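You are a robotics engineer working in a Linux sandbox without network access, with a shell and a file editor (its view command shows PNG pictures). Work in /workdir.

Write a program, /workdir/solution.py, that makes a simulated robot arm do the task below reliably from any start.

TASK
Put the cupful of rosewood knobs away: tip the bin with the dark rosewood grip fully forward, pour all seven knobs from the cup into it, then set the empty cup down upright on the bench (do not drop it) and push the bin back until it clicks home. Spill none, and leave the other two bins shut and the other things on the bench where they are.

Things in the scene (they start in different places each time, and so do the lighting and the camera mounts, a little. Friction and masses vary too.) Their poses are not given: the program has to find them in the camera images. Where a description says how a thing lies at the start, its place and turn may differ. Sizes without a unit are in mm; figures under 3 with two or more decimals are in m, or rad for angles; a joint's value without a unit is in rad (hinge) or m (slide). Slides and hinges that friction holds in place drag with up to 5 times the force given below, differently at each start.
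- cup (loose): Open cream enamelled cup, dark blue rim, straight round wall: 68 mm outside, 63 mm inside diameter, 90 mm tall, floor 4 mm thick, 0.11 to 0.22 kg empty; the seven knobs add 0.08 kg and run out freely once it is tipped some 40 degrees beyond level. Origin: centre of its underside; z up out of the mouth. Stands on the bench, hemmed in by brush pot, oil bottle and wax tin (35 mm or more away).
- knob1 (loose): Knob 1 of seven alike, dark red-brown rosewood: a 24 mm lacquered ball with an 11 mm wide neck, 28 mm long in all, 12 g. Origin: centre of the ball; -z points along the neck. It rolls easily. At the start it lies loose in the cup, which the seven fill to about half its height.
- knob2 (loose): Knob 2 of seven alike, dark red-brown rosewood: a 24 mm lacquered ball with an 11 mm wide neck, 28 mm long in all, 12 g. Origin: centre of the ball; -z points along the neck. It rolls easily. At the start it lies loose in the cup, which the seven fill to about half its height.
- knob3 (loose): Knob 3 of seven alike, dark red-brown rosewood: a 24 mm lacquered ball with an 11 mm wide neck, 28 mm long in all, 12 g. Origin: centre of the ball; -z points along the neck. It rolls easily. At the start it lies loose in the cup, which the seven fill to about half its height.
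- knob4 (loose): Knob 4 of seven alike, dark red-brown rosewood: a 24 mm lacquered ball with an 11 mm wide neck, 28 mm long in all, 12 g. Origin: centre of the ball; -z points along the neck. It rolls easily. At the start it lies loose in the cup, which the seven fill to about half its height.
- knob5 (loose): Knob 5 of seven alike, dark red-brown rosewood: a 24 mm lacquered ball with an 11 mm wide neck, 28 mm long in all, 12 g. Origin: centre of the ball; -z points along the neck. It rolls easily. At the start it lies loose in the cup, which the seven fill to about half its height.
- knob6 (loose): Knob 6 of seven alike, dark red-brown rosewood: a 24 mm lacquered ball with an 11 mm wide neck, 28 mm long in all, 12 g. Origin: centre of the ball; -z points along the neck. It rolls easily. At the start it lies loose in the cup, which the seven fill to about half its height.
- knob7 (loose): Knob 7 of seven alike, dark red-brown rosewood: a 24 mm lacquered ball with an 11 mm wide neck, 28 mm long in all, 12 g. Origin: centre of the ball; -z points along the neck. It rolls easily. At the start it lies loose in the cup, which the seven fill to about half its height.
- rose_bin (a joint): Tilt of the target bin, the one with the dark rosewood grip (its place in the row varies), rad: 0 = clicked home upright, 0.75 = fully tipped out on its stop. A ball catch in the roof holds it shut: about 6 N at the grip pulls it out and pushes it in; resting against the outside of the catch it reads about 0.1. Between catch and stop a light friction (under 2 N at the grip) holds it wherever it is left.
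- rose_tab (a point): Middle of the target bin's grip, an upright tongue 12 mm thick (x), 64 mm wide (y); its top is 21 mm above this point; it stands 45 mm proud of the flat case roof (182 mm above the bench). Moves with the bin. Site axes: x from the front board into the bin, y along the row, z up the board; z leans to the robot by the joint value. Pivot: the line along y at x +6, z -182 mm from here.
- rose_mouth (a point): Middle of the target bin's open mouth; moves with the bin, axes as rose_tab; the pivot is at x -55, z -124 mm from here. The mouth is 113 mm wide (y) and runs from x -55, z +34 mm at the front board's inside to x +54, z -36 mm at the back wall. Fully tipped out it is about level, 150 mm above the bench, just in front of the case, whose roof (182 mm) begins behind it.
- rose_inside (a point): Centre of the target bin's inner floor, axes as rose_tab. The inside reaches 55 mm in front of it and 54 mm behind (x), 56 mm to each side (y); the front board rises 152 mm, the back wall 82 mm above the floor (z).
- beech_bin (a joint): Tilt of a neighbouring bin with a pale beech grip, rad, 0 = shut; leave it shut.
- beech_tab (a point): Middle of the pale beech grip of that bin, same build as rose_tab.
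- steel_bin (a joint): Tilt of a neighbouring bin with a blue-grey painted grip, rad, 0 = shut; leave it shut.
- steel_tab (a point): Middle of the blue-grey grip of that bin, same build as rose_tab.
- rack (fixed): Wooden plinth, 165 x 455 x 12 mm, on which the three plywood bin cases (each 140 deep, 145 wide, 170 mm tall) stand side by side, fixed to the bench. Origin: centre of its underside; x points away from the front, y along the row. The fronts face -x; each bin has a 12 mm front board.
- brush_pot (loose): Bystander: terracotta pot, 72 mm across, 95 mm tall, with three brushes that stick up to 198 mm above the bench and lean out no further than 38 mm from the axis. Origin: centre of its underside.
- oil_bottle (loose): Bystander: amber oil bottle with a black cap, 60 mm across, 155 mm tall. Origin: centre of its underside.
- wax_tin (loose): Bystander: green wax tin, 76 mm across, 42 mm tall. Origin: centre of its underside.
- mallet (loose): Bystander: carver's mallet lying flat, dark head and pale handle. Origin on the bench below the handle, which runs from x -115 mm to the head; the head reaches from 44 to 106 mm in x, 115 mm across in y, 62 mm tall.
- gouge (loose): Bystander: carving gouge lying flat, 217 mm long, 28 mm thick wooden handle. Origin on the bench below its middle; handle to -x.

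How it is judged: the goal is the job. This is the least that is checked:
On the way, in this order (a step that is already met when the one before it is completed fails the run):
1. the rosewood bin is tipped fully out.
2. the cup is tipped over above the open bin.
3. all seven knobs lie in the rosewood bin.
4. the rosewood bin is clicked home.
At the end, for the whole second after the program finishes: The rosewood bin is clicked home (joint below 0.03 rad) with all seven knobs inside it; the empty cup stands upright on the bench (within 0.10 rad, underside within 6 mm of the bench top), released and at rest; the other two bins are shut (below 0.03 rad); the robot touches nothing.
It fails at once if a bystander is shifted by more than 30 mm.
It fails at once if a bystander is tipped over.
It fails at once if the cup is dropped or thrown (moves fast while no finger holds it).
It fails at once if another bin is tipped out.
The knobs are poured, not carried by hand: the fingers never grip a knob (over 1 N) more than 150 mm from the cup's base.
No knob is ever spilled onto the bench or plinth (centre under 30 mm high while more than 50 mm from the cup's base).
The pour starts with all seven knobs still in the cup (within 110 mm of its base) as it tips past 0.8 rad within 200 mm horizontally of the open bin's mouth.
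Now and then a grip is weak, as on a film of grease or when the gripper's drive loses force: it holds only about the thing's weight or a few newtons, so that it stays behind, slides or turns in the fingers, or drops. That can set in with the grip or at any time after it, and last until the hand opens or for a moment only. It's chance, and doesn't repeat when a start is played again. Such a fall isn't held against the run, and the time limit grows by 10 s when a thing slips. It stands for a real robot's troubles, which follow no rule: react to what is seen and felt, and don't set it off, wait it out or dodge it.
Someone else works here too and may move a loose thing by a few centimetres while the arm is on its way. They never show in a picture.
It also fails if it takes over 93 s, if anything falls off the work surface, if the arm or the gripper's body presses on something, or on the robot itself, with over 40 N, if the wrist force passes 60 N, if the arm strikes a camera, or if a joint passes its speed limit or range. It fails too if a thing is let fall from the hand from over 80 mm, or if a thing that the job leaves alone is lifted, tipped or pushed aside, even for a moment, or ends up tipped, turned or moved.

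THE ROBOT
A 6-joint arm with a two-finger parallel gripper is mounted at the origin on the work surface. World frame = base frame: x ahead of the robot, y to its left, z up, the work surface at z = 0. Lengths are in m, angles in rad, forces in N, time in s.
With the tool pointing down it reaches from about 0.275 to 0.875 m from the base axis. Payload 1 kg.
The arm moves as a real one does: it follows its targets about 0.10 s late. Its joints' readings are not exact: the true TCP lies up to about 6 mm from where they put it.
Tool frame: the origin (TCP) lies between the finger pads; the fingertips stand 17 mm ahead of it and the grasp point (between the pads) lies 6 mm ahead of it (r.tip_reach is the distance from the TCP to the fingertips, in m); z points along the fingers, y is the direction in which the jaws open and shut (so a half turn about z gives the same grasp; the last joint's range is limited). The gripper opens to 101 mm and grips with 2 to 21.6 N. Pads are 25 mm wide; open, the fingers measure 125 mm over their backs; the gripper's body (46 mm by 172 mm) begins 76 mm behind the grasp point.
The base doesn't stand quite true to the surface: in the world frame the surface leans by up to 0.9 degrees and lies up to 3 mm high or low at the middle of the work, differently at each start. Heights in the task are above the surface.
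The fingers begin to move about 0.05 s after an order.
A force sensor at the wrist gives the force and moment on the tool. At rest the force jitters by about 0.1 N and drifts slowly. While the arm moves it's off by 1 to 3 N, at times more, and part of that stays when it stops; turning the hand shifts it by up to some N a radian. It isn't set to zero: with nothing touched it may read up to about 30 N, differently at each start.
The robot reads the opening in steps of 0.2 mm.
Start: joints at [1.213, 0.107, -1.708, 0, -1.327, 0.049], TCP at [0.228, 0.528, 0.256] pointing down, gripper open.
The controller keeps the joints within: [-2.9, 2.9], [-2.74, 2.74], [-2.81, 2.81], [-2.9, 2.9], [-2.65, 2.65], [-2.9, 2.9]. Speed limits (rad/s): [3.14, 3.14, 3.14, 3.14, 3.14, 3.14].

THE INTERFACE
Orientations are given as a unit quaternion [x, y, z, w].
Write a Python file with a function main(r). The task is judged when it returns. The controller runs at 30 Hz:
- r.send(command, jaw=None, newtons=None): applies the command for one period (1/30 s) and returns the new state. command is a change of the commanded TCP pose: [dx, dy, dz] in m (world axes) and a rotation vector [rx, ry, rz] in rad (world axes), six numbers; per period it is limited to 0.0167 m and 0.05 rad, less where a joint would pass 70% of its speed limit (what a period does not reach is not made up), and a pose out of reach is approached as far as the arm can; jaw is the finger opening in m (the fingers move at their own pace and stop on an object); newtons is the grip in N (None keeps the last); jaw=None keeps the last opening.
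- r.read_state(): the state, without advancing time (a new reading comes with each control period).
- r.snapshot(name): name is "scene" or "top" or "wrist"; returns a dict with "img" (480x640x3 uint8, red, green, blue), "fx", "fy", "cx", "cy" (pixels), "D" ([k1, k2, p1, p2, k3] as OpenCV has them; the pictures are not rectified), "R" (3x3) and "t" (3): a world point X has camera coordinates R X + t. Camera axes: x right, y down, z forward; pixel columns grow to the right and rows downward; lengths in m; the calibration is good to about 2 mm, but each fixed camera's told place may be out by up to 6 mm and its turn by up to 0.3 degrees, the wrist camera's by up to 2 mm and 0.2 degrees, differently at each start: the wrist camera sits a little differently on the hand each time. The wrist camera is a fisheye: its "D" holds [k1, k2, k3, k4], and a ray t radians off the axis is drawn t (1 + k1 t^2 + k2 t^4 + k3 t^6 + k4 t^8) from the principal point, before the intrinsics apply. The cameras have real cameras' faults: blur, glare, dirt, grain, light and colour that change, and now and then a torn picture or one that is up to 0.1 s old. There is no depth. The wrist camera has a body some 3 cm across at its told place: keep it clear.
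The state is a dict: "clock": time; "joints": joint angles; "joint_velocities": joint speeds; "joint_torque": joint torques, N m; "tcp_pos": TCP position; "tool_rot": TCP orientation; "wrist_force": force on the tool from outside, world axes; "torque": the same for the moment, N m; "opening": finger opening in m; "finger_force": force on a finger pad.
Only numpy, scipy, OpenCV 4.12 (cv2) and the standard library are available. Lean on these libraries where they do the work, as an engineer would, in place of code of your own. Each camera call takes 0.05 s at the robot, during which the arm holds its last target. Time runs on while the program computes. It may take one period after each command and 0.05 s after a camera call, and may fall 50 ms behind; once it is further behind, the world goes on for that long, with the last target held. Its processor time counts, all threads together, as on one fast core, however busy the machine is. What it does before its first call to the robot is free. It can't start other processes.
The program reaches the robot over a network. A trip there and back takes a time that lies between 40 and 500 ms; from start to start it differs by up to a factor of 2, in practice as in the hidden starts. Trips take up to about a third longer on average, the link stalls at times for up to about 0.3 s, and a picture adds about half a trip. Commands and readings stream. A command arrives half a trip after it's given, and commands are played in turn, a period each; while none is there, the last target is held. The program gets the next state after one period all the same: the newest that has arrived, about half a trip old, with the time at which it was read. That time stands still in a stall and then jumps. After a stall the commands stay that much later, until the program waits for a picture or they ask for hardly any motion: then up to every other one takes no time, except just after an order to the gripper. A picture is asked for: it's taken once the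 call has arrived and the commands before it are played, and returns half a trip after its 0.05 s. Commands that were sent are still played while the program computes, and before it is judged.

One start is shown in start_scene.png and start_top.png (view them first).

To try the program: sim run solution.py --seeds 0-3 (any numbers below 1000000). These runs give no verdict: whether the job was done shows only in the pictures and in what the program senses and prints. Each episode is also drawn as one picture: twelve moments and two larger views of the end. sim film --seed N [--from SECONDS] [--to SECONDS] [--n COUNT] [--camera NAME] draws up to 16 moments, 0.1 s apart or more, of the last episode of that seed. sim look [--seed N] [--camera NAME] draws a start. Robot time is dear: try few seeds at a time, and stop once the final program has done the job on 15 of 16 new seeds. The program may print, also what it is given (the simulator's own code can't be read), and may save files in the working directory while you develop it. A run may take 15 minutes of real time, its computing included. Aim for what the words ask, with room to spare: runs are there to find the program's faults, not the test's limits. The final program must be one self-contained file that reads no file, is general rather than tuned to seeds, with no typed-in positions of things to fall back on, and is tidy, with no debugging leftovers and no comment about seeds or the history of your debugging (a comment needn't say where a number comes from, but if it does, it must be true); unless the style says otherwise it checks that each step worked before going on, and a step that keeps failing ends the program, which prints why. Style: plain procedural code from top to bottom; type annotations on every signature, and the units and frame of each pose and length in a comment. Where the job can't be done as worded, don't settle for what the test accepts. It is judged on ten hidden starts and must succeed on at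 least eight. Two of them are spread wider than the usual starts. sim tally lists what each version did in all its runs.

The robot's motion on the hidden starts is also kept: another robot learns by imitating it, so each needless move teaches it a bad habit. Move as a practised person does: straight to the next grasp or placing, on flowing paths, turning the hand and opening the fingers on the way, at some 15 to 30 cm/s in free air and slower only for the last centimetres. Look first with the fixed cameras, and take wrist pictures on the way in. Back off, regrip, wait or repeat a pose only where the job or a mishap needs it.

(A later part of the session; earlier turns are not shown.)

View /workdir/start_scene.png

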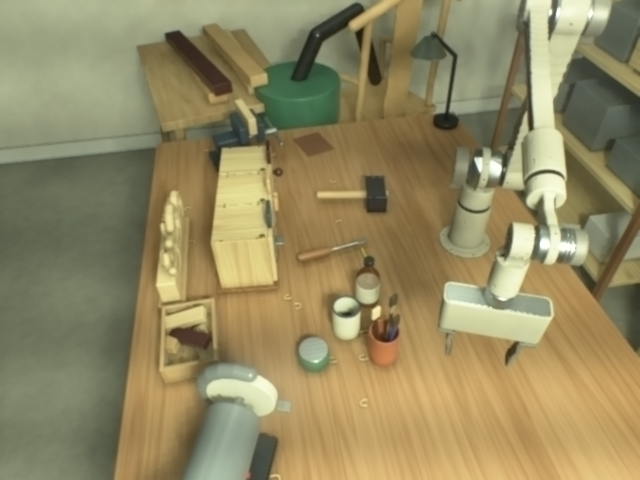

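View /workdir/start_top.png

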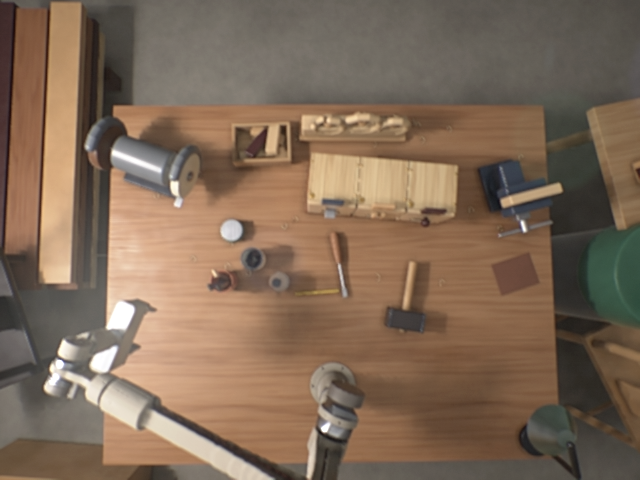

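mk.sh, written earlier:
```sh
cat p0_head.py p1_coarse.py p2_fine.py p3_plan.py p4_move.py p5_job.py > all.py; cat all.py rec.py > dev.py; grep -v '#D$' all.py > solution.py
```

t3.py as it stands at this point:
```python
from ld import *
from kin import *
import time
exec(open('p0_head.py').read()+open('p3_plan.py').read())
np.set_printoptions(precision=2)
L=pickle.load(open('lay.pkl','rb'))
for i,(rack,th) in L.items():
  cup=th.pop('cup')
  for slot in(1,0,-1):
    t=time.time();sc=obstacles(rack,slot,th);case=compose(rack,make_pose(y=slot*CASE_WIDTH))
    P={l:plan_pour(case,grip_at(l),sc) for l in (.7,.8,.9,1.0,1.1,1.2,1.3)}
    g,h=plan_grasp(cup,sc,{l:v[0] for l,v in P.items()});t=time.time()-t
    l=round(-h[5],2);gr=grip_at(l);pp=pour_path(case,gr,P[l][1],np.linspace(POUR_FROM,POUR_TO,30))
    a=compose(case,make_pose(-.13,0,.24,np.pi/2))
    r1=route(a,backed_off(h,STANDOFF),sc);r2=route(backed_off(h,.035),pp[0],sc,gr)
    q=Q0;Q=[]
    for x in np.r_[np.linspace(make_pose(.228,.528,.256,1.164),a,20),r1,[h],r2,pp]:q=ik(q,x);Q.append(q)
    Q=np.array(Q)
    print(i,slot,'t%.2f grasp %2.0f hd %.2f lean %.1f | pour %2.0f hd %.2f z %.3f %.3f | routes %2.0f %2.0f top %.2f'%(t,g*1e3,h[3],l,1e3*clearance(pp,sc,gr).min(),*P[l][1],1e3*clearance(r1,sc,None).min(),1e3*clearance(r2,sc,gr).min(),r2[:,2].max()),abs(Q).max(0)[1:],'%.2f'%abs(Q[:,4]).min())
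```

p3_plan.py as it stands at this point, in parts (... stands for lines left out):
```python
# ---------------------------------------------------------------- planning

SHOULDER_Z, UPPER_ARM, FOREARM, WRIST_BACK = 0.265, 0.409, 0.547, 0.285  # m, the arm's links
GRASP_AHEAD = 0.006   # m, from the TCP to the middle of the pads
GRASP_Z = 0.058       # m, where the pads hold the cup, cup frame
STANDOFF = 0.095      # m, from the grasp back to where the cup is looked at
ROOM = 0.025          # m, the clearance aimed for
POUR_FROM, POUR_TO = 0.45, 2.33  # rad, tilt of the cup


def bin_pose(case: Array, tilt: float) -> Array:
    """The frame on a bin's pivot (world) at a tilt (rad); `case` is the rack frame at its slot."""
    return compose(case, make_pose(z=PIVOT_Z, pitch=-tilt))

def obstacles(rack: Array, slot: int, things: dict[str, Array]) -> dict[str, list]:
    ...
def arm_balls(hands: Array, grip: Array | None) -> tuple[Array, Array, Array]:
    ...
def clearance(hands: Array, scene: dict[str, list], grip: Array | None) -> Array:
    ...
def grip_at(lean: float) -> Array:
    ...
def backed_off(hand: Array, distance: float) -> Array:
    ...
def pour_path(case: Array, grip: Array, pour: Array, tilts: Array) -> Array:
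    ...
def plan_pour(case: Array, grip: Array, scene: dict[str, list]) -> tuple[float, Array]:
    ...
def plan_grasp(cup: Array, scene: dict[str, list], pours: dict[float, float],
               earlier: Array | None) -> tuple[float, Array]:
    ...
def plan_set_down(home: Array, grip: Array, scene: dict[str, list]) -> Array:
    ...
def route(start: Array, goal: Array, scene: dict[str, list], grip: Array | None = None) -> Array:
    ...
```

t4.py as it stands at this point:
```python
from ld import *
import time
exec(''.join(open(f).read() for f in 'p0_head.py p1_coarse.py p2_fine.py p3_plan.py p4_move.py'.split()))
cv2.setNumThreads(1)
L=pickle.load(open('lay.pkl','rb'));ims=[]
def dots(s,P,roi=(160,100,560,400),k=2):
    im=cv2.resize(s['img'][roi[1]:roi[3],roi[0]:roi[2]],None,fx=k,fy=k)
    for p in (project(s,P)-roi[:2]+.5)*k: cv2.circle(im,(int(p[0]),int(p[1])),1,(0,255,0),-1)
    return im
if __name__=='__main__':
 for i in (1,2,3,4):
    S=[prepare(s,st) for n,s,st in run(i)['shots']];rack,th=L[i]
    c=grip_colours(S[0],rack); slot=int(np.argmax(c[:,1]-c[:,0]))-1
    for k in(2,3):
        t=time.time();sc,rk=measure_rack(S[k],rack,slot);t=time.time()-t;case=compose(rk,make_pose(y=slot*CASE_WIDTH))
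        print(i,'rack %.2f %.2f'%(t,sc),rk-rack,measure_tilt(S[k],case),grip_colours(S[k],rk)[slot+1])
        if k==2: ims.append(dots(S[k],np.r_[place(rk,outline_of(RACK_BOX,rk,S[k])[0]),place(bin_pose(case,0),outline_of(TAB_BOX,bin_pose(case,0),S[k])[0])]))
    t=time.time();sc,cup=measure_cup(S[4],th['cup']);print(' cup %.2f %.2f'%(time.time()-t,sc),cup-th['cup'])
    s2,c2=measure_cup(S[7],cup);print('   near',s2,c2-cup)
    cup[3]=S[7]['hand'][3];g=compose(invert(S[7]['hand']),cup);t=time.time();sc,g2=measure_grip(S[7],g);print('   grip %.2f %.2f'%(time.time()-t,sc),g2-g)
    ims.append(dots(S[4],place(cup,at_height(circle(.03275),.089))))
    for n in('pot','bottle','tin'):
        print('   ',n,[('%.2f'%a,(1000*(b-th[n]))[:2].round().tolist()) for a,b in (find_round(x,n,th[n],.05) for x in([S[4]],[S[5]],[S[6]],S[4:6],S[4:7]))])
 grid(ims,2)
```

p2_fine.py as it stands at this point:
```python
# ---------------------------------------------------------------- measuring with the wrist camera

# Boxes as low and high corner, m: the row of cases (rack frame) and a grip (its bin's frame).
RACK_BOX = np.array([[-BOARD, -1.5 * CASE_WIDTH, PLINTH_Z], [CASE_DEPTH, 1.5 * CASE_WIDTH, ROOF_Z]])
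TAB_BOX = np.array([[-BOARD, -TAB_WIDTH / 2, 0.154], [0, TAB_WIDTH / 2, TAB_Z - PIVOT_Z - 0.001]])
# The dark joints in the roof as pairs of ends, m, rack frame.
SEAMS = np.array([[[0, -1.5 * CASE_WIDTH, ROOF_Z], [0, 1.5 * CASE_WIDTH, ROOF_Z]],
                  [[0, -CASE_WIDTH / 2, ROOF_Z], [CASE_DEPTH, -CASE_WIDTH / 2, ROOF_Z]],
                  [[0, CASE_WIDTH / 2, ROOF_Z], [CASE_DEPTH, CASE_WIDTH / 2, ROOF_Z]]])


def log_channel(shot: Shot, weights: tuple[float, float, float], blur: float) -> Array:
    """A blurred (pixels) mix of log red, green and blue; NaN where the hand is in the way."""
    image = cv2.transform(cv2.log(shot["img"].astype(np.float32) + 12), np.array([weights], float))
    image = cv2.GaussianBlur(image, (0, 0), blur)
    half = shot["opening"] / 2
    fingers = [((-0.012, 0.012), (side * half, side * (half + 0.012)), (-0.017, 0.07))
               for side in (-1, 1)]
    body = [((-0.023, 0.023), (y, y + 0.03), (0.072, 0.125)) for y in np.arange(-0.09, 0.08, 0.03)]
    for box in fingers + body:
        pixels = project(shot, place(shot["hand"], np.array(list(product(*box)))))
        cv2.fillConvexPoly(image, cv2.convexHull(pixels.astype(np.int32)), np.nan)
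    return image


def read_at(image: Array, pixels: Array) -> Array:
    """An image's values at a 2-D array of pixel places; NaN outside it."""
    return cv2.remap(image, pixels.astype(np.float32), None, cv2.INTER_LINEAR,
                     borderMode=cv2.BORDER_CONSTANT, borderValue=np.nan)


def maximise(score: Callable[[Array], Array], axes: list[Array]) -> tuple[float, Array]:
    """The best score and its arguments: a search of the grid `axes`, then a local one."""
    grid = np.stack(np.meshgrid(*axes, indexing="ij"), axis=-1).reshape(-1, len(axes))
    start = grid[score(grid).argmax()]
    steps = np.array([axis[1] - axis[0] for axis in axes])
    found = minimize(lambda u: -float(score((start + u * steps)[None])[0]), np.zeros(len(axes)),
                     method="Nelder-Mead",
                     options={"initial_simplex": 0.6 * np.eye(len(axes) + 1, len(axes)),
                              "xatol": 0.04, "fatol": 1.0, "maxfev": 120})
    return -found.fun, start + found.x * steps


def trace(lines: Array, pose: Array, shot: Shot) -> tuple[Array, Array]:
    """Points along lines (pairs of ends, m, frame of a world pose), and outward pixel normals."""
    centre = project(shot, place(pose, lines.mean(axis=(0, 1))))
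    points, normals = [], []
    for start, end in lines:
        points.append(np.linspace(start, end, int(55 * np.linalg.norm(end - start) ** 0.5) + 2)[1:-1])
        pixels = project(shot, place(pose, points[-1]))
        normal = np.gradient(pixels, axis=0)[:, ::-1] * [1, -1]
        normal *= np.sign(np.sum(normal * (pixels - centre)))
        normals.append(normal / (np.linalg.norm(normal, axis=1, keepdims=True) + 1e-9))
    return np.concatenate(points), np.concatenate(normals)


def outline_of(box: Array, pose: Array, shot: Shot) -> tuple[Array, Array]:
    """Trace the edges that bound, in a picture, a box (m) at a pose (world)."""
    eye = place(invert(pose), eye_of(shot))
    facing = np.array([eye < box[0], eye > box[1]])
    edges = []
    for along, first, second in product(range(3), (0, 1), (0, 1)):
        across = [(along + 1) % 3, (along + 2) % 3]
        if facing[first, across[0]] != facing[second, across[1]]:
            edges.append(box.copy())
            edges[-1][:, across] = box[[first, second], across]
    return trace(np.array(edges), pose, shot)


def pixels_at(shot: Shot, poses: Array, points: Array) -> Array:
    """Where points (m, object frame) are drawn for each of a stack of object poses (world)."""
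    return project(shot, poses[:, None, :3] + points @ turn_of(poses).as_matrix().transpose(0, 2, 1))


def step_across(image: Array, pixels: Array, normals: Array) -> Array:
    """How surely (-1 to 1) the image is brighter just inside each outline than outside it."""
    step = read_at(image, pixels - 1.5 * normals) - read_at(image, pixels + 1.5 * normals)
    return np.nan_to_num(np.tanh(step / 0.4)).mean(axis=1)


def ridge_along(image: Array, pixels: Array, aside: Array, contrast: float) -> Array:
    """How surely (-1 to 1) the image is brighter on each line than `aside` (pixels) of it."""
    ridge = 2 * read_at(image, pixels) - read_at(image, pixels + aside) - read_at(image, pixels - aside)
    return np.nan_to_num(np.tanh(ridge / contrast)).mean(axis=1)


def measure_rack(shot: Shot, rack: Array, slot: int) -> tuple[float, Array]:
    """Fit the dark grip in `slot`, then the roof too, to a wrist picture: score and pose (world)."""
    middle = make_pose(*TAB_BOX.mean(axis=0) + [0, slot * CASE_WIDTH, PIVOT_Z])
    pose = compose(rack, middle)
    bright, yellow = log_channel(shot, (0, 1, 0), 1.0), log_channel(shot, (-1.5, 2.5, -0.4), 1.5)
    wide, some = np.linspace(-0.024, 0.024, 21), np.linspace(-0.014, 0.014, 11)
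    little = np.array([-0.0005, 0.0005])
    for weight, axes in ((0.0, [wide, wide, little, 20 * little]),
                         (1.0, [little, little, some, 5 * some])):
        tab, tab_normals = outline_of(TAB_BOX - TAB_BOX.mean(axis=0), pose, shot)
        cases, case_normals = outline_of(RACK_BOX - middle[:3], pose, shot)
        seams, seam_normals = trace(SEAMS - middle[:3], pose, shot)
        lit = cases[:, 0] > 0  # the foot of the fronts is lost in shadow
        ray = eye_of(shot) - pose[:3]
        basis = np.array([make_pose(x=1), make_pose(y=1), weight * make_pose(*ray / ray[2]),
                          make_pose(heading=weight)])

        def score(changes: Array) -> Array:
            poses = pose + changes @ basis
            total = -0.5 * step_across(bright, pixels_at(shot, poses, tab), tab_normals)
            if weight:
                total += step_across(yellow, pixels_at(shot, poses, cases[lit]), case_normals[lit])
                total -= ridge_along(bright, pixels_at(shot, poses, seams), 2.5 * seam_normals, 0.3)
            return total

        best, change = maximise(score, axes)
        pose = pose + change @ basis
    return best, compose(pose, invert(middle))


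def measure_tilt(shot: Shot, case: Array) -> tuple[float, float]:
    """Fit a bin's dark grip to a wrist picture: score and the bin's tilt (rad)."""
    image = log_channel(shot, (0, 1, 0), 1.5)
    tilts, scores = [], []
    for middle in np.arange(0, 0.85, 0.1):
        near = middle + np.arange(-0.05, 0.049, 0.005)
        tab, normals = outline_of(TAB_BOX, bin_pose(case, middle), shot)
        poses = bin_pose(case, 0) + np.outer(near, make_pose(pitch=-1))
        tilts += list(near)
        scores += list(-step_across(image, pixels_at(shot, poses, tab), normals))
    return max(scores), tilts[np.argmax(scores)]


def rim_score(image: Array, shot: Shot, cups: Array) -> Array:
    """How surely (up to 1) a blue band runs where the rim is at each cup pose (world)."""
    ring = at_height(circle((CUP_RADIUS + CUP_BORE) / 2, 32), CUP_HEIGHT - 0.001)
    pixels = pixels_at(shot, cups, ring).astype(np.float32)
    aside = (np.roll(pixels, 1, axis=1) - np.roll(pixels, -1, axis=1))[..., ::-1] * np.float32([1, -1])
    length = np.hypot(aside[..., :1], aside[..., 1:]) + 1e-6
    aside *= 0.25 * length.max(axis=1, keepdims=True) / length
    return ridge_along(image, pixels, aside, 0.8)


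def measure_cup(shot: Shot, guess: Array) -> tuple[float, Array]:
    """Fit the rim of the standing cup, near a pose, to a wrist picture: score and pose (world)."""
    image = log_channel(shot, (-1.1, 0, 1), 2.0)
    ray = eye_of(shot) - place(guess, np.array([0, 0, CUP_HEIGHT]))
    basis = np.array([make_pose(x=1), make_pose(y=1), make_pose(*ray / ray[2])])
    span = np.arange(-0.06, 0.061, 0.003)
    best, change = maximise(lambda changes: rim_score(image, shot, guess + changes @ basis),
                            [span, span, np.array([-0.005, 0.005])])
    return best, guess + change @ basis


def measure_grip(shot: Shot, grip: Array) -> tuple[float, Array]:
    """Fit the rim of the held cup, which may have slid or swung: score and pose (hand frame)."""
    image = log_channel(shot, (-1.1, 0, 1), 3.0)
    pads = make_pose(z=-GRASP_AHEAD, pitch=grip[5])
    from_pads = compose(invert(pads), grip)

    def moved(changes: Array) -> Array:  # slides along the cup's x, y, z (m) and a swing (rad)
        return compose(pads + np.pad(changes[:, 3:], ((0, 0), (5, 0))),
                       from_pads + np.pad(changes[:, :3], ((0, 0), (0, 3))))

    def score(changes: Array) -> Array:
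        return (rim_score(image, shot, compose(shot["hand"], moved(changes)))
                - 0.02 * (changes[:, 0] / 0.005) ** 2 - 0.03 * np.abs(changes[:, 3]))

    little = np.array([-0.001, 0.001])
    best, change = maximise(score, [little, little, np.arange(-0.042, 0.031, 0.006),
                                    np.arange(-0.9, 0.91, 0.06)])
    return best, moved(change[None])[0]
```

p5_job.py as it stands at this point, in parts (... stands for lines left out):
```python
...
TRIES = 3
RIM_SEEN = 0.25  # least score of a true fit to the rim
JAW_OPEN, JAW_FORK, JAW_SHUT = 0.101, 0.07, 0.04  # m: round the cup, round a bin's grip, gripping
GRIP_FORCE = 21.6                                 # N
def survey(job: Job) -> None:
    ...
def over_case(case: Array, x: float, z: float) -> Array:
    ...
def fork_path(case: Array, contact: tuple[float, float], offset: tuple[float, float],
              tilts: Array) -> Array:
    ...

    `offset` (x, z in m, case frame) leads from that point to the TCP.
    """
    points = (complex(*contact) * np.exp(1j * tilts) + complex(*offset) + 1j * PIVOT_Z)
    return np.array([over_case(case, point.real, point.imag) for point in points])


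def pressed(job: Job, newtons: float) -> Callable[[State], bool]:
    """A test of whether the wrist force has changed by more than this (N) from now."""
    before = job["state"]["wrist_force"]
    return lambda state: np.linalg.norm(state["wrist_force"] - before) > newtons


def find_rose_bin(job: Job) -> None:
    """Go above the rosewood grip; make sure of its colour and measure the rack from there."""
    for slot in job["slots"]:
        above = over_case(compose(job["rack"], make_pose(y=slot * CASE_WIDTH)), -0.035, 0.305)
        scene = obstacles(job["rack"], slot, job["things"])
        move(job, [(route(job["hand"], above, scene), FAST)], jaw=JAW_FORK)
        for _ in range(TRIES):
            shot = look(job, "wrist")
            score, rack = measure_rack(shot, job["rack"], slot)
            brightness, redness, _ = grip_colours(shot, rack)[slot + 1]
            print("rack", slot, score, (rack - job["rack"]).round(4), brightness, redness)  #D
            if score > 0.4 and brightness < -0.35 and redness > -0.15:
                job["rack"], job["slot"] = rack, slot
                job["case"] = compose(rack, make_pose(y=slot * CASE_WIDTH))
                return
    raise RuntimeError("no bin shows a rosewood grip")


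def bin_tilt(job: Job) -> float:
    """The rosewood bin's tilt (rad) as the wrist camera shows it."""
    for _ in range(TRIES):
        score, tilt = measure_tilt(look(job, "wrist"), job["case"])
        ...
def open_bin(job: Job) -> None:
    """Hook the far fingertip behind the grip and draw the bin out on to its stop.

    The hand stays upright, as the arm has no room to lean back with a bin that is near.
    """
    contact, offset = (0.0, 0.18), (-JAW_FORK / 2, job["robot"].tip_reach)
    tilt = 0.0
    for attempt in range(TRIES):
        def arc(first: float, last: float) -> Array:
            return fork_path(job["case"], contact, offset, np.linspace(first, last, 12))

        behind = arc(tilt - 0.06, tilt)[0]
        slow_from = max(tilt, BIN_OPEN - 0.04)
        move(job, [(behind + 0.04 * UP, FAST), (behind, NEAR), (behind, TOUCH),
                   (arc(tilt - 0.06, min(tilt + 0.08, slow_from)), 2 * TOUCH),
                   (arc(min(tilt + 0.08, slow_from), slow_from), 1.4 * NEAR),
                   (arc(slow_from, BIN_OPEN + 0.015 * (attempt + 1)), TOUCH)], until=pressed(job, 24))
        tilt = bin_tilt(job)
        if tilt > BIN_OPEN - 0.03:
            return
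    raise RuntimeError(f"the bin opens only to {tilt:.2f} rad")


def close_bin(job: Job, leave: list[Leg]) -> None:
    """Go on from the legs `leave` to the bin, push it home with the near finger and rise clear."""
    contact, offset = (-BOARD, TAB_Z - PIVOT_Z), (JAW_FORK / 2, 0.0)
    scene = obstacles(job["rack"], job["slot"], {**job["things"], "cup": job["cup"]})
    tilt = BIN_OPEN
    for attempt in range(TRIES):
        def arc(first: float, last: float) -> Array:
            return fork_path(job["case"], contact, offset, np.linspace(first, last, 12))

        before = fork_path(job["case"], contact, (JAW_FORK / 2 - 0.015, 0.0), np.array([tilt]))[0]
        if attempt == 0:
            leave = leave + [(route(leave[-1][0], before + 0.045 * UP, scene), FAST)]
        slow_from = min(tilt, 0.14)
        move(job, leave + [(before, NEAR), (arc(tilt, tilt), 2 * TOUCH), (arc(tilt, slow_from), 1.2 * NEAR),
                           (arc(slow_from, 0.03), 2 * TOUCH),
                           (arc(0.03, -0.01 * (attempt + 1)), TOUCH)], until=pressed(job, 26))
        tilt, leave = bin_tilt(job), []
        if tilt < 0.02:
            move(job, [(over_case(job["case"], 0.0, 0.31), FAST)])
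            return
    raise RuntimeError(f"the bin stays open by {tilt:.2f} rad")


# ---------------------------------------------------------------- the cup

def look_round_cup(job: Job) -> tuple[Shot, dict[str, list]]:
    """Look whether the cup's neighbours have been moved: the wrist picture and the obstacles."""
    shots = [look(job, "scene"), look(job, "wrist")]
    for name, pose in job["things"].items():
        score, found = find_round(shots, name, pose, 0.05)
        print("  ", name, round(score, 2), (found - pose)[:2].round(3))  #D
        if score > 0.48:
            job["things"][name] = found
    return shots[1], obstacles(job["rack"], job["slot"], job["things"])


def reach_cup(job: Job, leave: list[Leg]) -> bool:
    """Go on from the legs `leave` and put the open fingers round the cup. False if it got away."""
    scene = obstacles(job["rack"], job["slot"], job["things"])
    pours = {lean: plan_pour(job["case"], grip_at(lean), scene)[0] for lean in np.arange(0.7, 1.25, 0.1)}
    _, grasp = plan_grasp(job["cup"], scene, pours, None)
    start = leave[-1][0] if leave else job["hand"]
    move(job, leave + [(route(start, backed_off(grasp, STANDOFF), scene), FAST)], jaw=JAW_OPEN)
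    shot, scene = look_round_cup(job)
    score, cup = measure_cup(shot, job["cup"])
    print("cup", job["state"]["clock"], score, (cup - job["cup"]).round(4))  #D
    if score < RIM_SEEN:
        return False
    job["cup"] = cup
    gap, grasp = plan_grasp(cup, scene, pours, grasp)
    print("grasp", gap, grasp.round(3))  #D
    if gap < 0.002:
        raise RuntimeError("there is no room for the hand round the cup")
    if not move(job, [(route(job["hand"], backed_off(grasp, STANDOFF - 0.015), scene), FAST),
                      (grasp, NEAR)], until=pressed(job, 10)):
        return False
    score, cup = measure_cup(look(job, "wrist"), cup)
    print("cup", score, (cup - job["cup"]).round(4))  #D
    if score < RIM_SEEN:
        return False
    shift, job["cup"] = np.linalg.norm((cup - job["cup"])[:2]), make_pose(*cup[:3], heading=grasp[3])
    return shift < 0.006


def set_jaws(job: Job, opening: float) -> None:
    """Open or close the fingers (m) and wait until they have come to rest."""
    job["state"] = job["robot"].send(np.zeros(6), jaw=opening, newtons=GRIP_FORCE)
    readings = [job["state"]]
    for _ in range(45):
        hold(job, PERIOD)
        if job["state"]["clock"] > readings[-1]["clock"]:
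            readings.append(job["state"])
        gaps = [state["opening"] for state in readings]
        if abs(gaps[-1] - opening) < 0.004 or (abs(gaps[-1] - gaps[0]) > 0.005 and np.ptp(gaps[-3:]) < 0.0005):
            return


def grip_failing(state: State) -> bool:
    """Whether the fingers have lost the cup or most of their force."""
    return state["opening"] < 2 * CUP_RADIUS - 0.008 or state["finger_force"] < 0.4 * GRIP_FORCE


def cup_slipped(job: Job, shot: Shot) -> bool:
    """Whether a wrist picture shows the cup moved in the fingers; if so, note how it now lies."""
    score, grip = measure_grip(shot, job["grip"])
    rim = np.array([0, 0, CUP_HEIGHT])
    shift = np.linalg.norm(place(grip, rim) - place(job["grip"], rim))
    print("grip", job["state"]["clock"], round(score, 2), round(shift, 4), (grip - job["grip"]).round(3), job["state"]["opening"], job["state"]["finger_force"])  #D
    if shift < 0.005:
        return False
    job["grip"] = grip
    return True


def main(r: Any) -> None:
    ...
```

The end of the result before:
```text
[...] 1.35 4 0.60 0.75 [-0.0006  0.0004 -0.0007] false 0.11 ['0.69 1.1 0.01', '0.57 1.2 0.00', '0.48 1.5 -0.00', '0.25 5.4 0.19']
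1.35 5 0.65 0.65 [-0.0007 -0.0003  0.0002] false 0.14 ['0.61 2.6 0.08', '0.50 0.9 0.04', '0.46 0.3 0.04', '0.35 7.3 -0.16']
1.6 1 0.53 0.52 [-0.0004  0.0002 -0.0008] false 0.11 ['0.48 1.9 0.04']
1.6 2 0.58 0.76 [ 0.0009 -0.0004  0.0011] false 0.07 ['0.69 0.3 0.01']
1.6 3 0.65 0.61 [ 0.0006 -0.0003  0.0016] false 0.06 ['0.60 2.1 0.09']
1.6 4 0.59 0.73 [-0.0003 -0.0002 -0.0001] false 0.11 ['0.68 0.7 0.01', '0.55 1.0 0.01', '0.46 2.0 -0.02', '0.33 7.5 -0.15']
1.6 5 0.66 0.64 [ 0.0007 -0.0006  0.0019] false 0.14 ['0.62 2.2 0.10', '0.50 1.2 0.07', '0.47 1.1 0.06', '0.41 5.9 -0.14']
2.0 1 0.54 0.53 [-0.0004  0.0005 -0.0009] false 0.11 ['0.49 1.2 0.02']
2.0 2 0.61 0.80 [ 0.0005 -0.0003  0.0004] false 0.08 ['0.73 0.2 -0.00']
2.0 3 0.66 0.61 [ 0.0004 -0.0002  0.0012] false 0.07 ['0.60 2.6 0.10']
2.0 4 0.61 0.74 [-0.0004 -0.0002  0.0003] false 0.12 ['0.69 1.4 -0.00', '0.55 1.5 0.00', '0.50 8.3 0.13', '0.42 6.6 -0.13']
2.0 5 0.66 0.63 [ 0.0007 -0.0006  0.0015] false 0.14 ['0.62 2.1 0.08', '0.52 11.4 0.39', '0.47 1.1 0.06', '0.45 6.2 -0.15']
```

```bash
cd /workdir; cat > ed.py <<'E'
class F:
    def __init__(s,n):s.n=n;s.s=open(n).read()
    def rep(s,a,b):
        assert a in s.s,a
        s.s=s.s.replace(a,b);open(s.n,'w').write(s.s)
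    def cut(s,a,b,new):
        i=s.s.index(a);j=s.s.index(b,i) if b else len(s.s)
        s.s=s.s[:i]+new+s.s[j:];open(s.n,'w').write(s.s)
E
python3 - <<'E'
from ed import F
f=F('p3_plan.py')
f.rep("GRASP_Z = 0.058       # m, where the pads hold the cup, cup frame","GRASP_Z = 0.043       # m, cup frame: the pads hold the cup just above its centre of mass")
f.rep("0.45, 2.33","0.45, 2.36")
f=F('p2_fine.py')
f.rep("(-1.1, 0, 1)","DARK_BLUE")
f.rep("\n\n\ndef log_channel","\nDARK_BLUE = (-1.25, 0.0, 0.75)  # the mix of log red, green and blue in which the rim stands out\n\n\ndef log_channel")
f.rep("""        return (rim_score(image, shot, compose(shot["hand"], moved(changes)))
                - 0.02 * (changes[:, 0] / 0.005) ** 2 - 0.03 * np.abs(changes[:, 3]))
""","""        doubt = (0.02 * (changes[:, 0] / 0.004) ** 2
                 + 0.06 * np.tanh((changes[:, 2] / 0.012) ** 2 + (changes[:, 3] / 0.2) ** 2))
        return rim_score(image, shot, compose(shot["hand"], moved(changes))) - doubt
""")
f.rep("np.arange(-0.042, 0.031, 0.006)","np.arange(-0.054, 0.037, 0.006)")
f.rep("""    return best, moved(change[None])[0]
""","""    return best, moved(change[None])[0]


def dark_share(shot: Shot, grip: Array) -> float:
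    \"\"\"The share of the held cup's mouth (`grip`: its pose, hand frame) that is as dark as a knob.\"\"\"
    rings = [at_height(circle(radius, int(1500 * radius)), CUP_HEIGHT)
             for radius in np.arange(0.003, 0.026, 0.003)]
    pixels = pixels_at(shot, compose(shot["hand"], grip)[None], np.concatenate(rings))
    green = read_at(log_channel(shot, (-1, 2, 0), 2.0), pixels)
    green = green[np.isfinite(green)]
    return float(np.mean(green < np.percentile(green, 85) - 0.8)) if green.size else 1.0
""")
f=F('p5_job.py')
f.cut("def pressed(","def find_rose_bin",'''def pressed(job: Job, newtons: float) -> Callable[[State], bool]:
    """A test of whether the wrist force has changed by more than this (N) from now."""
    before = job["state"]["wrist_force"]
    return lambda state: np.linalg.norm(state["wrist_force"] - before) > newtons


def landed(job: Job, end: Array, within: float, rise: float, limit: float) -> Callable[[State], bool]:
    """A test for contact near the pose `end` (world).

    It is met when the force changes by `rise` (N) once the hand is `within` (m) of the end,
    or by `limit` (N) anywhere on the way.
    """
    jammed, forces = pressed(job, limit), []

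    def test(state: State) -> bool:
        if np.linalg.norm(state["tcp_pos"] - end[:3]) < within:
            forces.append(state["wrist_force"])
        return jammed(state) or (bool(forces) and np.linalg.norm(forces[-1] - forces[0]) > rise)

    return test


''')
f.cut("        behind = arc(","        tilt = bin_tilt(job)\n        if tilt > BIN",'''        slow_from = max(tilt, BIN_OPEN - 0.03)
        out_of_catch = min(tilt + 0.1, slow_from)
        take_up, finish = arc(tilt - 0.06, out_of_catch), arc(slow_from, BIN_OPEN + 0.04 + 0.02 * attempt)
        move(job, [(take_up[0] + 0.04 * UP, FAST), (take_up[0], NEAR), (take_up, 2.4 * TOUCH),
                   (arc(out_of_catch, slow_from), 1.4 * NEAR), (finish, TOUCH)],
             until=landed(job, finish[-1], 0.012, 5, 25))
''')
f.cut("def close_bin(","def look_round_cup",'''def close_bin(job: Job) -> None:
    """Leave the cup, push the bin home with the near finger and rise clear."""
    contact, offset = (-BOARD, TAB_Z - PIVOT_Z), (JAW_OPEN / 2, 0.0)
    scene = obstacles(job["rack"], job["slot"], {**job["things"], "cup": job["cup"]})
    tilt = BIN_OPEN
    for attempt in range(TRIES):
        def arc(first: float, last: float) -> Array:
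            return fork_path(job["case"], contact, offset, np.linspace(first, last, 12))

        before = fork_path(job["case"], contact, (JAW_OPEN / 2 - 0.018, 0.0), np.array([tilt]))[0]
        way = travel(job, before + 0.045 * UP, scene) if attempt == 0 else []
        at_catch = min(tilt, 0.14)
        move(job, way + [(before, NEAR), (arc(tilt, tilt), 3 * TOUCH), (arc(tilt, at_catch), 1.2 * NEAR),
                         (arc(at_catch, 0.03), 2 * TOUCH), (arc(0.03, -0.01 * (attempt + 1)), TOUCH)],
             until=pressed(job, 26))
        tilt = bin_tilt(job)
        if tilt < 0.02:
            move(job, [(over_case(job["case"], 0.0, 0.3), FAST)])
            return
    raise RuntimeError(f"the bin stays open by {tilt:.2f} rad")


# ---------------------------------------------------------------- the cup

''')
f.rep("def pressed(",'''def travel(job: Job, goal: Array, scene: dict[str, list]) -> list[Leg]:
    """The legs that take the empty hand out by the job's `exit` pose and on to a goal (world)."""
    return [(job["exit"], 0.7 * FAST), (route(job["exit"], goal, scene), FAST)]


def pressed(''')
f.rep("""        if tilt > BIN_OPEN - 0.03:
""","""        if tilt > BIN_OPEN - 0.03:
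            job["exit"] = job["hand"] + 0.05 * UP
""")
f.cut("def reach_cup(","def set_jaws",'''def seek_cup(job: Job) -> None:
    """Rise clear and find the standing cup afresh, when it is not where it was thought to be."""
    move(job, [(job["exit"], NEAR)], jaw=JAW_OPEN)
    for _ in range(TRIES):
        shots = [look(job, camera) for camera in ("top", "scene", "wrist")]
        score, cup = max((find_round([shots[1], other], "cup", job["cup"], 0.2)
                          for other in (shots[0], shots[2])), key=lambda found: found[0])
        print("seek", score, cup)  #D
        if score > 0.45:
            job["cup"] = cup
            return
    raise RuntimeError("the cup is not to be seen standing on the bench")


def reach_cup(job: Job) -> bool:
    """Put the open fingers round the cup, looking on the way in. False if they are not round it."""
    scene = obstacles(job["rack"], job["slot"], job["things"])
    _, grasp = plan_grasp(job["cup"], scene, job["pours"], None)
    move(job, travel(job, backed_off(grasp, STANDOFF), scene), jaw=JAW_OPEN)
    shot, scene = look_round_cup(job)
    job["exit"] = job["hand"]
    score, cup = measure_cup(shot, job["cup"])
    print("cup", job["state"]["clock"], score, (cup - job["cup"]).round(4))  #D
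    if score < RIM_SEEN:
        seek_cup(job)
        return False
    job["cup"] = cup
    gap, grasp = plan_grasp(cup, scene, job["pours"], grasp)
    print("grasp", gap, grasp.round(3))  #D
    if gap < 0.001:
        raise RuntimeError("there is no room for the hand round the cup")
    job["exit"] = backed_off(grasp, STANDOFF - 0.015)
    if not move(job, [(route(job["hand"], job["exit"], scene), 0.6 * FAST), (grasp, NEAR)],
                until=pressed(job, 8)):
        print("BUMP")  #D
        return False
    score, cup = measure_cup(look(job, "wrist"), cup)
    print("cup", score, (cup - job["cup"]).round(4))  #D
    if score < RIM_SEEN:
        return False
    shift, job["cup"] = np.linalg.norm((cup - job["cup"])[:2]), make_pose(*cup[:3], heading=grasp[3])
    job["grip"] = compose(invert(job["hand"]), job["cup"]) * [1, 0, 1, 0, 0, 1]  # the jaws centre it
    return shift < 0.006


''')
f.cut("def cup_slipped(",None,'''def slip_of(job: Job, shot: Shot) -> float:
    """How far (m) the rim has moved in the hand since the last look; notes how the cup now lies."""
    score, grip = measure_grip(shot, job["grip"])
    if score < 0.8 * RIM_SEEN:
        score, grip = measure_grip(look(job, "wrist"), job["grip"])
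    rim = np.array([0, 0, CUP_HEIGHT])
    slip = np.linalg.norm(place(grip, rim) - place(job["grip"], rim))
    print("grip", job["state"]["clock"], round(score, 2), round(slip, 4), (grip - job["grip"]).round(3), job["state"]["opening"], job["state"]["finger_force"])  #D
    if score < 0.8 * RIM_SEEN:
        return np.inf
    if slip > SLIP:
        job["grip"] = grip
    return slip


def put_down(job: Job, hand: Array) -> None:
    """Lower the cup until the bench takes it, at about this hand pose (world), and let go."""
    if not cup_lost(job["state"]):
        above = hand + np.clip(job["hand"][2] - hand[2], 0, 0.006) * UP
        landed_ = not \\
        move(job, [(above, NEAR), (hand - 0.004 * UP, 0.8 * TOUCH)], until=landed(job, hand, 0.01, 3.5, 10))
        print("landed", landed_, job["hand"][2] - hand[2])  #D
    set_jaws(job, JAW_OPEN)
    job["cup"] = compose(hand, job["grip"]) * [1, 1, 1, 1, 0, 0]
    job["exit"] = backed_off(hand, STANDOFF - 0.015)


def pick_cup(job: Job) -> None:
    """Grip the cup and lift it a little; if it does not come along, let go and grip afresh."""
    for _ in range(2 * TRIES):
        if not reach_cup(job):
            continue
        grasp = job["hand"]
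        set_jaws(job, JAW_SHUT)
        held = move(job, [(backed_off(grasp, 0.03), NEAR)], until=grip_failing)
        if slip_of(job, look(job, "wrist")) < SLIP and held:
            return
        print("The cup slipped as it was lifted; gripping it again.")
        put_down(job, compose(job["cup"], invert(job["grip"])))
    raise RuntimeError("the cup cannot be gripped")


def pour(job: Job) -> bool:
    """Carry the cup to the open bin and tip it. True once it is seen to be empty."""
    scene = obstacles(job["rack"], job["slot"], job["things"])
    _, plan = plan_pour(job["case"], job["grip"], scene)
    print("pour", _, plan)  #D
    tilts = np.linspace(POUR_FROM, POUR_TO, 40)
    path = pour_path(job["case"], job["grip"], plan, tilts)
    job["way_back"] = []
    held = move(job, [(route(job["hand"], path[0], scene, job["grip"]), FAST)], until=grip_failing)
    if slip_of(job, look(job, "wrist")) > SLIP or not held:
        return False
    tipped = move(job, [(path[tilts < 1.35], FAST), (path[tilts >= 1.35], 0.13)], until=grip_failing)
    reached = np.abs(path[:, 5] - job["hand"][5]).argmin()
    job["way_back"] = list(path[reached:len(path) // 4:-1])
    for _ in range(TRIES if tipped else 0):
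        hold(job, 0.2)
        shot = look(job, "wrist")
        slip_of(job, shot)
        print("dark", dark_share(shot, job["grip"]))  #D
        if dark_share(shot, job["grip"]) < 0.04 and compose(job["hand"], job["grip"])[5] > 2.1:
            return True
        move(job, [(path[-2:-7:-1], FAST), (path[-6:], FAST)], until=grip_failing)  # rock them loose
    return False


def return_cup(job: Job) -> None:
    """Right the cup, carry it back to where it stood and set it down."""
    scene = obstacles(job["rack"], job["slot"], job["things"])
    above = backed_off(plan_set_down(job["cup"], job["grip"], scene), 0.06)
    back = np.array([job["hand"], *job["way_back"]])
    if not move(job, [(back, FAST), (route(back[-1], above, scene, job["grip"]), FAST)], until=cup_lost):
        raise RuntimeError("the cup fell out of the fingers")
    shot, scene = look_round_cup(job)
    slip_of(job, shot)
    print("dark", dark_share(shot, job["grip"]))  #D
    put_down(job, plan_set_down(job["cup"], job["grip"], scene))
    score, cup = measure_cup(look(job, "wrist"), job["cup"])
    print("stands", score, (cup - job["cup"]).round(4))  #D
    if score < RIM_SEEN:
        seek_cup(job)


def main(r: Any) -> None:
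    """Do the job with the robot `r`, or print why it cannot be done."""
    job = {"robot": r}
    try:
        survey(job)
        find_rose_bin(job)
        open_bin(job)
        scene = obstacles(job["rack"], job["slot"], job["things"])
        job["pours"] = {lean: plan_pour(job["case"], grip_at(lean), scene)[0]
                        for lean in np.arange(0.7, 1.25, 0.1)}
        for _ in range(TRIES):
            pick_cup(job)
            emptied = pour(job)
            return_cup(job)
            if emptied:
                break
            print("The cup slipped or did not empty; gripping it again.")
        else:
            raise RuntimeError("the knobs do not all leave the cup")
        close_bin(job)
        print("Done: the cup is empty and stands on the bench, and the rosewood bin is shut.")
    except RuntimeError as reason:
        print(f"Stopped: {reason}.")
''')
f.cut("def grip_failing(","def slip_of",'''def cup_lost(state: State) -> bool:
    """Whether the fingers have closed on nothing."""
    return state["opening"] < JAW_SHUT + 0.01


def grip_failing(state: State) -> bool:
    """Whether the fingers have lost the cup or most of their force."""
    return cup_lost(state) or state["finger_force"] < 0.4 * GRIP_FORCE


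''')
f.rep("TRIES = 3\n","TRIES = 3\nSLIP = 0.005     # m, a shift of the rim in the hand that counts as a slip\n")
F('p3_plan.py').rep("STANDOFF = 0.095 ","STANDOFF = 0.105 ")
E
OMP_NUM_THREADS=1 python3 t3.py | awk '$5<20'; sh mk.sh; sim run dev.py --seeds 3-8 > snap4.log; grep -vE "^ +(pot|bottle|tin)|drawn" snap4.log | cut -c1-150
```

```text
seed 3: ran (35.78 s, 1.05 s of it while the program computed)
  peaks (forces smoothed over 0.04 s; joint_speed as a share of its limit): {'wrist_N': 12.18, 'joint_speed': 0.64}
  printed:
    rack -1 1.0207643508911133 [ 0.002  -0.0009  0.0043  0.0034  0.      0.    ] -0.95153046 0.45373276
    tilt 8.15 0.2758781 0.75
    cup 11.55 0.5974969863891602 [ 0.0021  0.0042 -0.0019  0.      0.      0.    ]
    grasp 0.01653768603581691 [ 0.474  0.181  0.046  2.84   0.    -0.7  ]
    cup 0.6257196664810181 [ 0.0006 -0.0006  0.0016  0.      0.      0.    ]
    grip 14.6333 0.52 0.0018 [-0.003 -0.     0.002  0.     0.     0.06 ] 0.06776 21.54856335243494
    pour 0.009999999999999997 [1.65  0.195 0.245]
    grip 18.2917 0.49 0.0029 [-0.004  0.     0.002  0.     0.     0.07 ] 0.06776 21.550446595008452
    grip 21.425 0.38 0.0027 [-0.    -0.001 -0.     0.     0.    -0.029] 0.067298 21.59857233753428
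    dark 0.0
    grip 26.125 0.43 0.0028 [ 0.    -0.     0.001  0.     0.    -0.022] 0.067298 21.599100013263524
    dark 0.02027027027027027
    landed True -0.0017323372061763057
    stands 0.7045468688011169 [-0.0031  0.0018  0.0001  0.      0.      0.    ]
    tilt 33.6667 0.27981287 0.00499999999999997
    Done: the cup is empty and stands on the bench, and the rosewood bin is shut.
    ID 6d104c
seed 4: ran (33.83 s, 1.14 s of it while the program computed)
  peaks (forces smoothed over 0.04 s; joint_speed as a share of its limit): {'wrist_N': 37.69, 'joint_speed': 0.44}
  printed:
    rack 0 1.1107449531555176 [0.0049 0.0011 0.0055 0.0044 0.     0.    ] -0.7723026 0.3783322
    tilt 7.4 0.28537965 0.745
    cup 9.85 0.616403341293335 [0.0105 0.0012 0.0027 0.     0.     0.    ]
    grasp 0.016245553538203242 [ 0.482  0.267  0.049  1.1    0.    -0.9  ]
    cup 0.739612340927124 [-0.0004 -0.0005  0.0002  0.      0.      0.    ]
    grip 12.9833 0.65 0.0016 [-0.    -0.002  0.001  0.     0.     0.012] 0.06622 21.56906297430396
    pour 0.015509314587712285 [1.45  0.183 0.195]
    grip 15.7333 0.56 0.0024 [-0.002 -0.002  0.     0.     0.     0.012] 0.06622 21.569504325161688
    grip 18.875 0.49 0.0027 [-0.001 -0.001  0.002  0.     0.    -0.   ] 0.06622 21.598951523406527
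    dark 0.0
    grip 22.85 0.66 0.0015 [-0.001 -0.001  0.001  0.     0.    -0.002] 0.06622 21.59906464506939
    dark 0.0
    landed True -0.003092085388659953
    stands 0.7789716720581055 [0.0039 0.0007 0.0001 0.     0.     0.    ]
    tilt 28.6833 0.40415972 0.51
    tilt 31.4833 0.43988022 0.51
    tilt 32.4583 0.3963304 0.515
    Stopped: the bin stays open by 0.52 rad.
    ID 263349
seed 5: ran (34.02 s, 1.03 s of it while the program computed)
  peaks (forces smoothed over 0.04 s; joint_speed as a share of its limit): {'wrist_N': 11.44, 'joint_speed': 0.46}
  printed:
    rack -1 1.239070177078247 [ 0.0014  0.0023  0.0022 -0.0226  0.      0.    ] -0.98764396 0.28056628
    tilt 7.8917 0.3428771 0.75
    cup 10.9417 0.6764160394668579 [-0.0017  0.0056  0.0027  0.      0.      0.    ]
    grasp 0.02598686915636063 [ 0.489  0.335  0.05   2.72   0.    -0.8  ]
    cup 0.6988747119903564 [ 0.0007 -0.0005  0.0015  0.      0.      0.    ]
    grip 13.9917 0.61 0.0012 [-0.002 -0.     0.002  0.     0.     0.047] 0.068376 21.51373767397189
    pour 0.012999999999999998 [1.65 0.19 0.22]
    grip 17.1583 0.56 0.0023 [-0.002  0.001 -0.001  0.     0.     0.021] 0.068376 21.515211138659538
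    grip 20.3 0.48 0.0032 [ 0.    -0.001  0.001  0.     0.    -0.029] 0.068068 21.594217422355086
    dark 0.0
    grip 24.5833 0.53 0.0027 [ 0.001 -0.    -0.001  0.     0.    -0.052] 0.068068 21.593390957309566
    dark 0.08666666666666667
    landed True -0.002709273820602799
    stands 0.7928043603897095 [-0.0013  0.0024  0.0008  0.      0.      0.    ]
    tilt 31.875 0.30163544 0.00499999999999997
    Done: the cup is empty and stands on the bench, and the rosewood bin is shut.
    ID 621ff0
seed 6: ran (40.9 s, 1.01 s of it while the program computed)
  peaks (forces smoothed over 0.04 s; joint_speed as a share of its limit): {'wrist_N': 14.66, 'joint_speed': 0.56}
  printed:
    rack -1 1.2264604568481445 [ 0.0032 -0.0009  0.0064 -0.0031  0.      0.    ] -0.71147823 0.07703343
    tilt 8.1083 0.19515501 0.74
    cup 11.8667 0.5468552112579346 [0.0057 0.0045 0.0032 0.     0.     0.    ]
    grasp 0.0251573269367218 [ 0.54   0.291  0.05   2.18   0.    -0.8  ]
    cup 0.6075913906097412 [-0.0003 -0.0001  0.0006  0.      0.      0.    ]
    grip 15.1417 0.51 0.0022 [-0.001 -0.002  0.001  0.     0.     0.019] 0.068838 21.599853113293648
    pour 0.012999999999999998 [1.65 0.19 0.22]
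    grip 18.9917 0.53 0.0015 [ 0.    -0.001  0.001  0.     0.     0.012] 0.068838 21.5998400375247
    grip 22.1833 0.47 0.0032 [ 0.001 -0.001  0.002  0.     0.    -0.011] 0.068838 21.59967240471831
    dark 0.0
    grip 27.1833 0.51 0.0024 [ 0.001 -0.001  0.001  0.     0.    -0.014] 0.068838 21.600331873049143
    dark 0.0
    landed True -0.0037036299954955262
    stands 0.7011702060699463 [0.0016 0.0019 0.0007 0.     0.     0.    ]
    tilt 35.2083 0.18306985 0.05
    tilt 37.0 0.18003355 0.05
    tilt 38.7583 0.17858002 -0.030000000000000013
    Done: the cup is empty and stands on the bench, and the rosewood bin is shut.
    ID 6970a8
seed 7: ran (31.83 s, 1.03 s of it while the program computed)
  peaks (forces smoothed over 0.04 s; joint_speed as a share of its limit): {'wrist_N': 13.51, 'joint_speed': 0.44}
  printed:
    rack 0 0.9326647520065308 [ 0.0063 -0.0042  0.0055  0.0069  0.      0.    ] -0.7604079 0.27970546
    tilt 7.525 0.24704498 0.745
    cup 10.0 0.6076017618179321 [0.0066 0.0004 0.0044 0.     0.     0.    ]
    grasp 0.014248510926961899 [ 0.474  0.212  0.051  1.46  -0.    -0.9  ]
    cup 0.7065014243125916 [-0.0003 -0.0005  0.0004  0.      0.      0.    ]
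    grip 13.35 0.59 0.0007 [-0.    -0.     0.001  0.     0.     0.007] 0.066836 21.5490891225636
    pour 0.015551986089348793 [1.45  0.183 0.195]
    grip 16.0167 0.55 0.0008 [-0.    -0.001  0.     0.     0.     0.003] 0.066836 21.54670829884708
    grip 19.2083 0.42 0.0043 [ 0.001  0.     0.001  0.     0.    -0.04 ] 0.066374 21.56132871285081
    dark 0.0
    grip 23.0583 0.63 0.003 [ 0.002 -0.    -0.001  0.     0.    -0.047] 0.066374 21.56242239754647
    dark 0.0
    landed True -0.0024716678249229462
    stands 0.7667994499206543 [0.0017 0.0031 0.0003 0.     0.     0.    ]
    tilt 29.675 0.21391478 -0.030000000000000013
    Done: the cup is empty and stands on the bench, and the rosewood bin is shut.
    ID ab7048
seed 8: ran (51.25 s, 1.72 s of it while the program computed)
  peaks (forces smoothed over 0.04 s; joint_speed as a share of its limit): {'wrist_N': 8.88, 'joint_speed': 0.28}
  printed:
    rack 0 1.0718700885772705 [-0.      0.0019  0.0046 -0.0174  0.      0.    ] -0.7545948 0.27721602
    tilt 7.4167 0.30794823 0.74
    cup 10.4667 0.5745638608932495 [ 0.0016  0.0047 -0.0011  0.      0.      0.    ]
    grasp 0.02799585658311844 [ 0.455  0.361  0.046  2.66   0.    -0.9  ]
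    cup 0.6690686345100403 [ 0.0008 -0.0009  0.0018  0.      0.      0.    ]
    grip 13.7 0.57 0.0005 [ 0.     0.    -0.001  0.     0.    -0.005] 0.06776 21.59397062182201
    pour 0.014871259903907775 [1.45  0.183 0.195]
    grip 16.95 0.54 0.0061 [-0.003 -0.001  0.002  0.     0.     0.098] 0.06776 21.59336509986197
    grip 20.375 0.57 0.0024 [-0.     0.002  0.002  0.     0.    -0.   ] 0.06776 21.594063663584144
    dark 0.14012738853503184
    landed True -0.003996479661061592
    stands 0.756808876991272 [-0.0012 -0.001   0.0001  0.      0.      0.    ]
    The cup slipped or did not empty; gripping it again.
    cup 24.3167 0.5497547388076782 [-0.0024  0.     -0.0017  0.      0.      0.    ]
    grasp 0.02784432649612427 [ 0.453  0.359  0.046  2.6    0.    -0.9  ]
    cup 0.6603206992149353 [ 0.0008 -0.0011  0.0016  0.      0.      0.    ]
    grip 27.5 0.56 0.0006 [ 0.     0.    -0.001  0.     0.    -0.005] 0.068222 21.59865515232678
    pour 0.015364980077743527 [1.45  0.183 0.195]
    grip 30.7083 0.52 0.0068 [-0.004 -0.002  0.001  0.     0.     0.105] 0.068222 21.598841103620998
    grip 34.0917 0.57 0.0032 [ 0.     0.002  0.002  0.     0.    -0.002] 0.068222 21.598494283535455
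    dark 0.1464968152866242
    landed True -0.0031283973649621558
    stands 0.7429731488227844 [-0.0024 -0.0014  0.0002  0.      0.      0.    ]
    The cup slipped or did not empty; gripping it again.
    cup 37.6833 0.5493936538696289 [-0.0038 -0.0003 -0.0016  0.      0.      0.    ]
    grasp 0.027334870874881744 [ 0.46   0.358  0.046  2.6    0.    -0.9  ]
    cup 0.6698207855224609 [ 0.0002 -0.001   0.0012  0.      0.      0.    ]
    grip 40.95 0.57 0.001 [-0.     0.001 -0.001  0.     0.    -0.006] 0.068222 21.598853734633394
    pour 0.015505449762940406 [1.45  0.183 0.195]
    grip 44.2667 0.53 0.0059 [-0.004 -0.002  0.002  0.     0.     0.1  ] 0.068222 21.599593276232554
    grip 47.7833 0.57 0.0028 [ 0.     0.002  0.002  0.     0.    -0.001] 0.068222 21.599076421973482
    dark 0.14012738853503184
    landed True -0.003658263951075373
    stands 0.7397976517677307 [-0.0014 -0.0012  0.0008  0.      0.      0.    ]
    The cup slipped or did not empty; gripping it again.
    Stopped: the knobs do not all leave the cup.
    ID cdaf23
6 run
Traceback (most recent call last):
  File "/workdir/t3.py", line 12, in <module>
    g,h=plan_grasp(cup,sc,{l:v[0] for l,v in P.items()});t=time.time()-t
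        ~~~~~~~~~~^^^^^^^^^^^^^^^^^^^^^^^^^^^^^^^^^^^^^^
TypeError: plan_grasp() missing 1 required positional argument: 'earlier'
```

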